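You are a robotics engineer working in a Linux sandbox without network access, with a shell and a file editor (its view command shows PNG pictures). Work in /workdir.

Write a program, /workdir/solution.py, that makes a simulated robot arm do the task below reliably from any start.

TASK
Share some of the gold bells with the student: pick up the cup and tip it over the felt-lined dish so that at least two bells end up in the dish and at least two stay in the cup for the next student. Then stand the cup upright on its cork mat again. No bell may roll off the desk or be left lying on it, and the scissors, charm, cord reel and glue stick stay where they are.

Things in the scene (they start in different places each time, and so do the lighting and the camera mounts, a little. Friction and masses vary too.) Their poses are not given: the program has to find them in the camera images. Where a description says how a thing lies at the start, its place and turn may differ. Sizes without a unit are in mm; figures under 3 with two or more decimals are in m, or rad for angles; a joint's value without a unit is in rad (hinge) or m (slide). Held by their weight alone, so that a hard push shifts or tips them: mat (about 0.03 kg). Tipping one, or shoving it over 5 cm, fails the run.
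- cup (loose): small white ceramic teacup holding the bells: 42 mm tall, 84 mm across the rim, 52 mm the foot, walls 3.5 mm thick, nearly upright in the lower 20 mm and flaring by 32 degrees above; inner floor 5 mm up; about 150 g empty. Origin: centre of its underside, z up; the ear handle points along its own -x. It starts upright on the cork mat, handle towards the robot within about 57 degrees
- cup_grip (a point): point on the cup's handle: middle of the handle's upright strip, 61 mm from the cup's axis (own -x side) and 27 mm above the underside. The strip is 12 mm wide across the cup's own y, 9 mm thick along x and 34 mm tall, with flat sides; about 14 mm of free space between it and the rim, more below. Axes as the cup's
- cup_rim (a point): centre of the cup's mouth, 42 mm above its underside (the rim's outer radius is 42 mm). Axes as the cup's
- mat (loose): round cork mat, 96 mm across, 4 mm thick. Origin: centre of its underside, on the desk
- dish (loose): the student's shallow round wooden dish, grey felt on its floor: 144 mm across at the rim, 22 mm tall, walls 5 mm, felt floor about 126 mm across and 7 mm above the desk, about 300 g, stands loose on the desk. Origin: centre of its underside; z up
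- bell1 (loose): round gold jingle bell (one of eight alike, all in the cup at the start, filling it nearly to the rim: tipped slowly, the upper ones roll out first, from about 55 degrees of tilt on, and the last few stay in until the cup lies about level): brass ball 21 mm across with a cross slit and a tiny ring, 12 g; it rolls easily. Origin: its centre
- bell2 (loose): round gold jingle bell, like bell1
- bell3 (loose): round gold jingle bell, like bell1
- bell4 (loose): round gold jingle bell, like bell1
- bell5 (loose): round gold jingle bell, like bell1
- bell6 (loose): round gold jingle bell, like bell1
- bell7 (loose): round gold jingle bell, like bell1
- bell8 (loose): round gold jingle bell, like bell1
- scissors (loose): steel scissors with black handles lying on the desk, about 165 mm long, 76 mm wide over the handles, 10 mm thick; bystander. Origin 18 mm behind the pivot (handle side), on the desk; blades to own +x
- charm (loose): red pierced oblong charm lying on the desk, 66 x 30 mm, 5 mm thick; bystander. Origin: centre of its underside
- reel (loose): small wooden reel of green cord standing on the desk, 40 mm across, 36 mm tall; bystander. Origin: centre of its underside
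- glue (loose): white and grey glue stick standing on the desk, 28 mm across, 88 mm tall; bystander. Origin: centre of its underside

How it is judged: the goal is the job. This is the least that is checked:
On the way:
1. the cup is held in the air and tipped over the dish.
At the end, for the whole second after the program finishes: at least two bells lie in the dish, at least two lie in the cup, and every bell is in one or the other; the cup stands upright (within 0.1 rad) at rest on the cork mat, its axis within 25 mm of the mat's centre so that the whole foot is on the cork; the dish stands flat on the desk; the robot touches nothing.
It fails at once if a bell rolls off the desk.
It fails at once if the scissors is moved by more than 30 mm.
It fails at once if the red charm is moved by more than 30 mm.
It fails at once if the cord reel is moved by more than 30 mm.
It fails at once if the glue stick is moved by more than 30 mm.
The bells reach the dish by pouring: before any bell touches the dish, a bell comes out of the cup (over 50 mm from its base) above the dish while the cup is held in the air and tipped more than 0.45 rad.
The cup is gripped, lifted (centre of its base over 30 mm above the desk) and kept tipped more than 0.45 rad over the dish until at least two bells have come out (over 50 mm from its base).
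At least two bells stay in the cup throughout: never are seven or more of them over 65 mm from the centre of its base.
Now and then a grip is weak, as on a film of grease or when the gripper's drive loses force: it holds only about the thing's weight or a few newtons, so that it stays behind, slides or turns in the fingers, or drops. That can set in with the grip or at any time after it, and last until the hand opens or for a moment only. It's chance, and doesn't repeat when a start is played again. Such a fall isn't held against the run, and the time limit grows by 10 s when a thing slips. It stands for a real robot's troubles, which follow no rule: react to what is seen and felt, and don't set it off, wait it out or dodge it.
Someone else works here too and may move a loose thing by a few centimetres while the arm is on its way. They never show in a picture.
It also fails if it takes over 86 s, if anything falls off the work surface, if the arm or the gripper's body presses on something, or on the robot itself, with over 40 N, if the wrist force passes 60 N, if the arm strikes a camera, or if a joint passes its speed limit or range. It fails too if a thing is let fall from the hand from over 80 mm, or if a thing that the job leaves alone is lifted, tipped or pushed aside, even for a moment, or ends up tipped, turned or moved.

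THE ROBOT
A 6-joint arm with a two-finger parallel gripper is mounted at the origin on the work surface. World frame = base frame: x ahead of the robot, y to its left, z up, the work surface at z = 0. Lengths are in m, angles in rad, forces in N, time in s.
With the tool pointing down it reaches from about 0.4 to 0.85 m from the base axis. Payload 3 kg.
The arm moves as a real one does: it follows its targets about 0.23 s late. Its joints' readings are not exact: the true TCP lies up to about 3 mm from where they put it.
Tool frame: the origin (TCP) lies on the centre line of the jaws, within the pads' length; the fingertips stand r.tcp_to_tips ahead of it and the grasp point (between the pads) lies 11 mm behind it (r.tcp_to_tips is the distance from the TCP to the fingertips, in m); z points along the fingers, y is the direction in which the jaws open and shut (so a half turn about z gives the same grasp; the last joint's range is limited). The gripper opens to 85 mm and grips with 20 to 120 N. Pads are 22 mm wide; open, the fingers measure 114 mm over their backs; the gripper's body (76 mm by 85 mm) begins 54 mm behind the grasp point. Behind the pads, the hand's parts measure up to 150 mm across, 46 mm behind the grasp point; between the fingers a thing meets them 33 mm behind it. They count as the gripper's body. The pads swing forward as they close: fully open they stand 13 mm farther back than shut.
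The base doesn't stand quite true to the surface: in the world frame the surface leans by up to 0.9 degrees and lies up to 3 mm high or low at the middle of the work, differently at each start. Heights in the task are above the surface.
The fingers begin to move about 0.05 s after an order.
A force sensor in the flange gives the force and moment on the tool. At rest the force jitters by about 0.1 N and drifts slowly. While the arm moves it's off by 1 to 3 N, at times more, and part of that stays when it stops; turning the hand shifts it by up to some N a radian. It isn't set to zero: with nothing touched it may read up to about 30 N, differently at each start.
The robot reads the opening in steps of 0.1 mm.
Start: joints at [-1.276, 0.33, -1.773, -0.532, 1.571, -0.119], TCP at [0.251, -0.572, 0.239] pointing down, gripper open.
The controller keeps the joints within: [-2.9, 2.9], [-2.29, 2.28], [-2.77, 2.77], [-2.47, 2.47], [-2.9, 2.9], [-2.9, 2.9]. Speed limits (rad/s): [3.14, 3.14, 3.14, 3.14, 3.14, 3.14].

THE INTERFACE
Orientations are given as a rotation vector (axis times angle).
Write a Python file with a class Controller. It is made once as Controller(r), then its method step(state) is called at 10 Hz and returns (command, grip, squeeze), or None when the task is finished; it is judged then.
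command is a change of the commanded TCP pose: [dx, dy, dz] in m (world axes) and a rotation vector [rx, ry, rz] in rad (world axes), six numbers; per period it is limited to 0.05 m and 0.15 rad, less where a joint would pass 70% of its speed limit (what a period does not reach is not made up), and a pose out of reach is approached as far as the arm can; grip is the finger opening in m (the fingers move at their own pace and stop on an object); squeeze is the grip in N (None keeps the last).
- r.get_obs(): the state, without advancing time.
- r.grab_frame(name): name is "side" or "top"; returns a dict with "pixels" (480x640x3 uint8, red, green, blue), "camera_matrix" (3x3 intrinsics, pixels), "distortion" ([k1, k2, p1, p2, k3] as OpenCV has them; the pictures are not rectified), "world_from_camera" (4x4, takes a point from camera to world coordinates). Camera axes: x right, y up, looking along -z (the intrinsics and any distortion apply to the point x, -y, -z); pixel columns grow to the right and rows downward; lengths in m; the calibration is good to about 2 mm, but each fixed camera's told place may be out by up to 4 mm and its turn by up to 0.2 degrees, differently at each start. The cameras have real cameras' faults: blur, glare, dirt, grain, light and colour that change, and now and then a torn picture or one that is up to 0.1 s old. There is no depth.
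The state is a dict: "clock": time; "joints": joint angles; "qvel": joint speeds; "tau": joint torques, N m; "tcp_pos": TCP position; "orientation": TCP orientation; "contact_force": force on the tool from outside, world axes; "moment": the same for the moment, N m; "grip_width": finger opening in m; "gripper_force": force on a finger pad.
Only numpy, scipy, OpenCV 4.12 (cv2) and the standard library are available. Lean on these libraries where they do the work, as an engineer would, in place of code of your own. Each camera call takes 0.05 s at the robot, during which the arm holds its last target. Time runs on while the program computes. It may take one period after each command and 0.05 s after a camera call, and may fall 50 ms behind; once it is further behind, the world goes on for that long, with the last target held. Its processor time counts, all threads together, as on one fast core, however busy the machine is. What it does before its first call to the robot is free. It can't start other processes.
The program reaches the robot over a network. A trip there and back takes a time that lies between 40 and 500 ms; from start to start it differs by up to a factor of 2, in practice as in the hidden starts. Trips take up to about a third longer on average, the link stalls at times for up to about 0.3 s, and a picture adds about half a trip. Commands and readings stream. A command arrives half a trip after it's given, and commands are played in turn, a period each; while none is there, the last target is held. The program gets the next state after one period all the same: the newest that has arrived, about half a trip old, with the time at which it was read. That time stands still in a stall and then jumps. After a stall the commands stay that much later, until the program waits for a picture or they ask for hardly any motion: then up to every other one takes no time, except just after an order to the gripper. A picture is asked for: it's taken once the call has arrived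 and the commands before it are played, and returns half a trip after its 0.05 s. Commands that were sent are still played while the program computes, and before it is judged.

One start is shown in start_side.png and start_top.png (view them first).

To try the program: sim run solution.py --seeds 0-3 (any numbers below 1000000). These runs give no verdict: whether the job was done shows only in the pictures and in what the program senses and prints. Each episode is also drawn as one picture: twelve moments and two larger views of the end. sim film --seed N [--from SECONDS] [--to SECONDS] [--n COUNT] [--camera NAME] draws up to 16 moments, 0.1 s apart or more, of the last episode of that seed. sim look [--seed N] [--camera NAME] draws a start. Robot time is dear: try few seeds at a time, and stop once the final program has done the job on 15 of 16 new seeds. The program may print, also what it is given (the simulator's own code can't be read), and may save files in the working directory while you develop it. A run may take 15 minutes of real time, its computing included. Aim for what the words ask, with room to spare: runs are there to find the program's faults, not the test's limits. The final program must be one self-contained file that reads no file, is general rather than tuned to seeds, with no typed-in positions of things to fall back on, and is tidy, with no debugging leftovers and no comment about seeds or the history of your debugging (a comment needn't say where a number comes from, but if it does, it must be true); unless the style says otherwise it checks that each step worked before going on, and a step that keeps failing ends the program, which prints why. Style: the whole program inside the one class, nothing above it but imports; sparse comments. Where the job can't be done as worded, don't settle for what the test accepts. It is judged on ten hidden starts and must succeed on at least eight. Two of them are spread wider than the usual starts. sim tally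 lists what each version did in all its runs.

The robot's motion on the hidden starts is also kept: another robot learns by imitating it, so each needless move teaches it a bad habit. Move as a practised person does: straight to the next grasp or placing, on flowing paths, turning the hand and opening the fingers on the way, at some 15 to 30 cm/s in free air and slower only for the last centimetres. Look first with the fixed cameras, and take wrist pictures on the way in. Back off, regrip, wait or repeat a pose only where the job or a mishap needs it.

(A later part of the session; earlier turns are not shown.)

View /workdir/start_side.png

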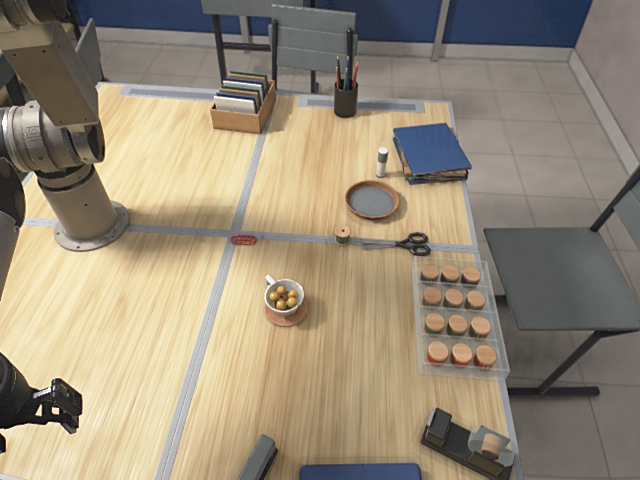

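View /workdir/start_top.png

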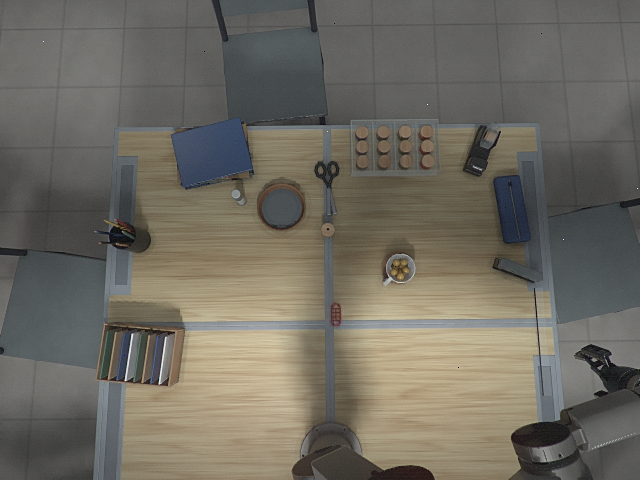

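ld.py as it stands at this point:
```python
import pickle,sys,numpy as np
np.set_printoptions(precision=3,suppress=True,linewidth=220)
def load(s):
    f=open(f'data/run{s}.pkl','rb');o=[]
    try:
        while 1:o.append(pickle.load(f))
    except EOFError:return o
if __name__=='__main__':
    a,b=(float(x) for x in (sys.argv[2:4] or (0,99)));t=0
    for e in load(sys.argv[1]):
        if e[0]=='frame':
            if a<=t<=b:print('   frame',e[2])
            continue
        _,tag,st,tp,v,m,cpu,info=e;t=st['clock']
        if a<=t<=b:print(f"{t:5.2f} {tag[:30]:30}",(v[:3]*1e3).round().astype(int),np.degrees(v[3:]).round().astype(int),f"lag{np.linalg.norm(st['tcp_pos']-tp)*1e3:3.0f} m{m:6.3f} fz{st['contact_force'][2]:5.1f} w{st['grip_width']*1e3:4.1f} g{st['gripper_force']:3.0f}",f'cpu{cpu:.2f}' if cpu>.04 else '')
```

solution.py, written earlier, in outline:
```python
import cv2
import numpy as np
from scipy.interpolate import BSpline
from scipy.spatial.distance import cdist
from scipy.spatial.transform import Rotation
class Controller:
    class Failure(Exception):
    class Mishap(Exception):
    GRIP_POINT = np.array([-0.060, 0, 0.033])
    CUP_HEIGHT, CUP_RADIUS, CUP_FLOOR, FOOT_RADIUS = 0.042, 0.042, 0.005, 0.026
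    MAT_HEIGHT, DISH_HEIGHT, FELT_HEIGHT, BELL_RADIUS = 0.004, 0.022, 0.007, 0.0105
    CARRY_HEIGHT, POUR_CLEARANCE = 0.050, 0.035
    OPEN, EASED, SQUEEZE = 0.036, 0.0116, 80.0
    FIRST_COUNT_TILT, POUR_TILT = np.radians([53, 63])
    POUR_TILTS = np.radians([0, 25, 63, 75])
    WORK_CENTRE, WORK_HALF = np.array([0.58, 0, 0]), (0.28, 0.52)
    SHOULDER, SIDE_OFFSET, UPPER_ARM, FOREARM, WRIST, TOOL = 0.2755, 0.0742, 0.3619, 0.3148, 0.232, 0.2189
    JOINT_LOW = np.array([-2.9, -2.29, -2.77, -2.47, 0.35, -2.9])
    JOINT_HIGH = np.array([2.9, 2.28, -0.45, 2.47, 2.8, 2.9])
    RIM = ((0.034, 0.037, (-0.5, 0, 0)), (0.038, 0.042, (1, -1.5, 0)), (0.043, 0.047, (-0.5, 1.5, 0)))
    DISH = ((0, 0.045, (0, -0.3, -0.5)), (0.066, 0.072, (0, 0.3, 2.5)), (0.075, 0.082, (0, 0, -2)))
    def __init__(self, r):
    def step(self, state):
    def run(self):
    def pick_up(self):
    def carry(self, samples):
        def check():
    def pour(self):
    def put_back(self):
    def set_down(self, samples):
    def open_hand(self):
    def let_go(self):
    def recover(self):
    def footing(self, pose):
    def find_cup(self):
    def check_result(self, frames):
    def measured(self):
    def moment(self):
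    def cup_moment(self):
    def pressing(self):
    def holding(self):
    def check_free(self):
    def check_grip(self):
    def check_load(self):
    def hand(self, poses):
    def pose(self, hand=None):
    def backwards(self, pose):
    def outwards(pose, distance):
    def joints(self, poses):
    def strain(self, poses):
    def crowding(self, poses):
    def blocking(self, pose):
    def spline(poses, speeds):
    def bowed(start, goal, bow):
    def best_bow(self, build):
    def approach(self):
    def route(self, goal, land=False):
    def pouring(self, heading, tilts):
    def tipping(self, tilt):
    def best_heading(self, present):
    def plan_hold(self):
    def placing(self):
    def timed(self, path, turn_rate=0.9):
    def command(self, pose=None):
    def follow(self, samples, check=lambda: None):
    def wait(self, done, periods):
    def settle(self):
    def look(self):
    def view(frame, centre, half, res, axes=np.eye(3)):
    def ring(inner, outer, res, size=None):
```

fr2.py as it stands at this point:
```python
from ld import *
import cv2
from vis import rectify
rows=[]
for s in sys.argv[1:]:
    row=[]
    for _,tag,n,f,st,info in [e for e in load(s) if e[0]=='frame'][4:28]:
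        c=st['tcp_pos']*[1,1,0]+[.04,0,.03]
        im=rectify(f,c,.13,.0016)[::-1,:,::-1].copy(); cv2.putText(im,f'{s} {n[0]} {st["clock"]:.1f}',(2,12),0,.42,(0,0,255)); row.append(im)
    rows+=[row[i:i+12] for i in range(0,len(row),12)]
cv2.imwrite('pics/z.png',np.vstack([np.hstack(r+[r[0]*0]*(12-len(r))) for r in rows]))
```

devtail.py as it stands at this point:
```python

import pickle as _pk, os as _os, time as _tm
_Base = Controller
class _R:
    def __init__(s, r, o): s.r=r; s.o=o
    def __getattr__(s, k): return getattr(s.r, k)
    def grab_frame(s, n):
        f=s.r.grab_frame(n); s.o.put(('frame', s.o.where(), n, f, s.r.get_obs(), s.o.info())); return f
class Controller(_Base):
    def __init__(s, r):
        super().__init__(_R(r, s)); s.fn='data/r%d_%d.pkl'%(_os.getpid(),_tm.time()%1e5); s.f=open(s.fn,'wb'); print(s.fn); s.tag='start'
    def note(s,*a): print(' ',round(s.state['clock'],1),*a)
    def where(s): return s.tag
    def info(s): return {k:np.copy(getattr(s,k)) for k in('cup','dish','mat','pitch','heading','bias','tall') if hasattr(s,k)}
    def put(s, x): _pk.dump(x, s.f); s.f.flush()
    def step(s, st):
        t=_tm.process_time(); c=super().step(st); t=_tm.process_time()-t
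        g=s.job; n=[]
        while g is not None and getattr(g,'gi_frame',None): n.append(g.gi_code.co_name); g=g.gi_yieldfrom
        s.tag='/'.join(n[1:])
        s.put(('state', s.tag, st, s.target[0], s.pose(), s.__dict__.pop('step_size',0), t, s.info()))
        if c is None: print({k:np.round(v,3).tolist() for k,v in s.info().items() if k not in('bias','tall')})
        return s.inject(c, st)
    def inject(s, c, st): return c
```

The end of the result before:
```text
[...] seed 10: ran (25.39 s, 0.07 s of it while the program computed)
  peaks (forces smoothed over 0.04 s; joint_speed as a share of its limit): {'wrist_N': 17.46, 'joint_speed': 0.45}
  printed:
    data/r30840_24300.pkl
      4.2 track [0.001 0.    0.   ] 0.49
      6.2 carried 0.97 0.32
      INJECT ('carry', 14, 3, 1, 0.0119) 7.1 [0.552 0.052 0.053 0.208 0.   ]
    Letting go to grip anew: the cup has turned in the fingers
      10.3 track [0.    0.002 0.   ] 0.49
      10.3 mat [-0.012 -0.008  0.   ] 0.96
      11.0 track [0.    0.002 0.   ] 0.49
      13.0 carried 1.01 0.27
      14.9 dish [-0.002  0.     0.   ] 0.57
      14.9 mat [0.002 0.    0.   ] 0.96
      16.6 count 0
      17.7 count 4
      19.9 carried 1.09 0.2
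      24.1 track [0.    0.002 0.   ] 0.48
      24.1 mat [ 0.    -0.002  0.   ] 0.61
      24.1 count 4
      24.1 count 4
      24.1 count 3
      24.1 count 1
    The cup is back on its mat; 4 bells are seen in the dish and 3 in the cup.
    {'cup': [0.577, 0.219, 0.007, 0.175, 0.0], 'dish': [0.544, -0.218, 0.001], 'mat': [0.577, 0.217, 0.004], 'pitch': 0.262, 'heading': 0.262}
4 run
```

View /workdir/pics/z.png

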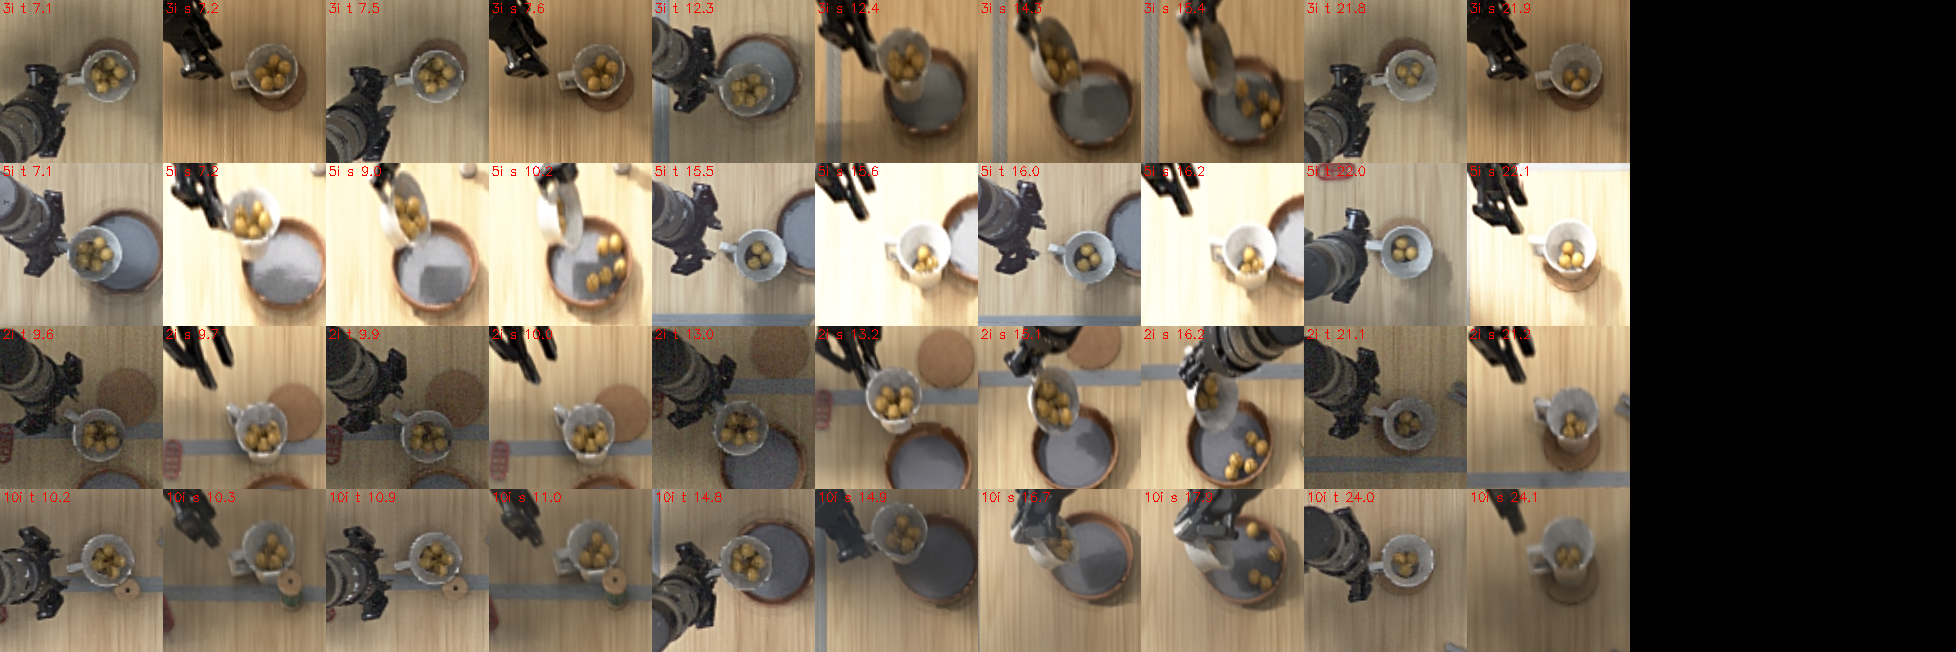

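```bash
cd /workdir; sed -i "s/if hasattr(s,k)}/if getattr(s,k,None) is not None}/" devtail.py; cat > st.py <<'E'
from ld import *
import cv2,time
from solution import Controller as C
c=C(None)
def score(f,cen,half,res):
    b,y,r=cv2.split(c.view(f,cen,half,res))
    g=y-r
    desk=b>np.median(b)-.7
    g=cv2.blur(g,(3,3))
    op=cv2.morphologyEx(g,cv2.MORPH_OPEN,cv2.getStructuringElement(cv2.MORPH_ELLIPSE,(17,17)))
    base=np.maximum(op,np.median(g))
    return cv2.erode((g-base)*desk,np.ones((3,3)))
ims=[]
for s in sys.argv[1:]:
    E=[e for e in load(s) if e[0]=='frame'][-2:];info=E[0][5];res=.003;cen=np.array([.55,0,.0105]);half=(.36,.6);o=f'{s:4}'
    t=time.process_time()
    S=[score(e[3],cen,half,res) for e in E]
    xy=cen[:2]+(np.dstack(np.mgrid[:S[0].shape[0],:S[0].shape[1]][::-1])-np.array(S[0].shape[::-1])//2)*res
    m=(np.linalg.norm(xy-info['cup'][:2],axis=2)>.075)&(np.linalg.norm(xy-info['dish'][:2],axis=2)>.075)
    S=[x*m for x in S];S.append(np.minimum(S[0],cv2.dilate(S[1],np.ones((7,5)))))
    for x in S:
        x=x.astype(np.float32).copy()
        for k in range(2):
            p,v=c.peak(x,cen,res);cv2.circle(x,cv2.minMaxLoc(x)[3],8,0,-1);o+=f' ({p[0]:.2f},{p[1]:5.2f}) {v:.2f}'
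        o+=' |'
    print(o,round(time.process_time()-t,3))
    if s=='10i':cv2.imwrite('pics/z.png',np.hstack([e[3]['pixels'][...,::-1] for e in E]))
E
python3 st.py 10i 0 1 2 3 4 5 6 7 8 9 10 11 2i 3i 5i
```

View /workdir/pics/z.png

```text
10i  (0.69, 0.00) 0.21 (0.30, 0.54) 0.09 | (0.69, 0.01) 0.20 (0.58,-0.01) 0.10 | (0.69, 0.00) 0.20 (0.87,-0.17) 0.03 | 0.025
0    (0.22, 0.54) 0.08 (0.24, 0.55) 0.06 | (0.81,-0.23) 0.07 (0.57,-0.01) 0.06 | (0.81,-0.22) 0.02 (0.39, 0.43) 0.02 | 0.019
1    (0.36, 0.59) 0.03 (0.81,-0.22) 0.03 | (0.35, 0.55) 0.08 (0.35, 0.53) 0.07 | (0.36, 0.59) 0.03 (0.55,-0.51) 0.03 | 0.02
2    (0.23, 0.53) 0.09 (0.58, 0.25) 0.06 | (0.81,-0.23) 0.05 (0.28, 0.35) 0.03 | (0.81,-0.23) 0.04 (0.33, 0.38) 0.03 | 0.018
3    (0.31, 0.53) 0.08 (0.28, 0.53) 0.08 | (0.33, 0.39) 0.04 (0.56, 0.11) 0.04 | (0.65, 0.53) 0.02 (0.84,-0.30) 0.02 | 0.02
4    (0.32, 0.53) 0.04 (0.52, 0.55) 0.02 | (0.58, 0.12) 0.12 (0.91, 0.23) 0.10 | (0.52, 0.55) 0.02 (0.58,-0.50) 0.02 | 0.019
5    (0.91,-0.03) 0.09 (0.28, 0.55) 0.07 | (0.81,-0.24) 0.14 (0.34, 0.56) 0.14 | (0.32, 0.54) 0.06 (0.81,-0.23) 0.05 | 0.019
6    (0.56, 0.52) 0.11 (0.30, 0.43) 0.10 | (0.91,-0.24) 0.11 (0.62, 0.01) 0.10 | (0.30, 0.42) 0.04 (0.53, 0.36) 0.04 | 0.02
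7    (0.29, 0.54) 0.10 (0.23, 0.53) 0.10 | (0.81,-0.24) 0.11 (0.87,-0.27) 0.06 | (0.87,-0.23) 0.04 (0.84,-0.23) 0.04 | 0.018
8    (0.31, 0.54) 0.10 (0.21, 0.54) 0.08 | (0.60, 0.01) 0.07 (0.81,-0.25) 0.07 | (0.54, 0.39) 0.02 (0.81,-0.23) 0.02 | 0.02
9    (0.34, 0.42) 0.12 (0.29, 0.42) 0.10 | (0.58,-0.04) 0.05 (0.75, 0.01) 0.04 | (0.59,-0.04) 0.05 (0.87,-0.04) 0.04 | 0.019
10   (0.90,-0.02) 0.07 (0.29, 0.54) 0.06 | (0.81,-0.23) 0.09 (0.58,-0.01) 0.07 | (0.81,-0.23) 0.04 (0.87,-0.30) 0.03 | 0.017
11   (0.62, 0.60) 0.11 (0.71, 0.02) 0.06 | (0.50,-0.02) 0.06 (0.28, 0.01) 0.06 | (0.71, 0.19) 0.04 (0.71, 0.02) 0.04 | 0.016
2i   (0.53, 0.43) 0.07 (0.60, 0.26) 0.06 | (0.81,-0.23) 0.10 (0.28, 0.35) 0.03 | (0.82,-0.23) 0.03 (0.27,-0.30) 0.03 | 0.016
3i   (0.30, 0.53) 0.09 (0.24, 0.53) 0.08 | (0.25, 0.40) 0.05 (0.31, 0.40) 0.04 | (0.65, 0.53) 0.02 (0.40, 0.42) 0.02 | 0.016
5i   (0.91,-0.03) 0.08 (0.28, 0.55) 0.07 | (0.34, 0.55) 0.14 (0.33, 0.53) 0.14 | (0.32, 0.54) 0.06 (0.81,-0.23) 0.06 | 0.017
```

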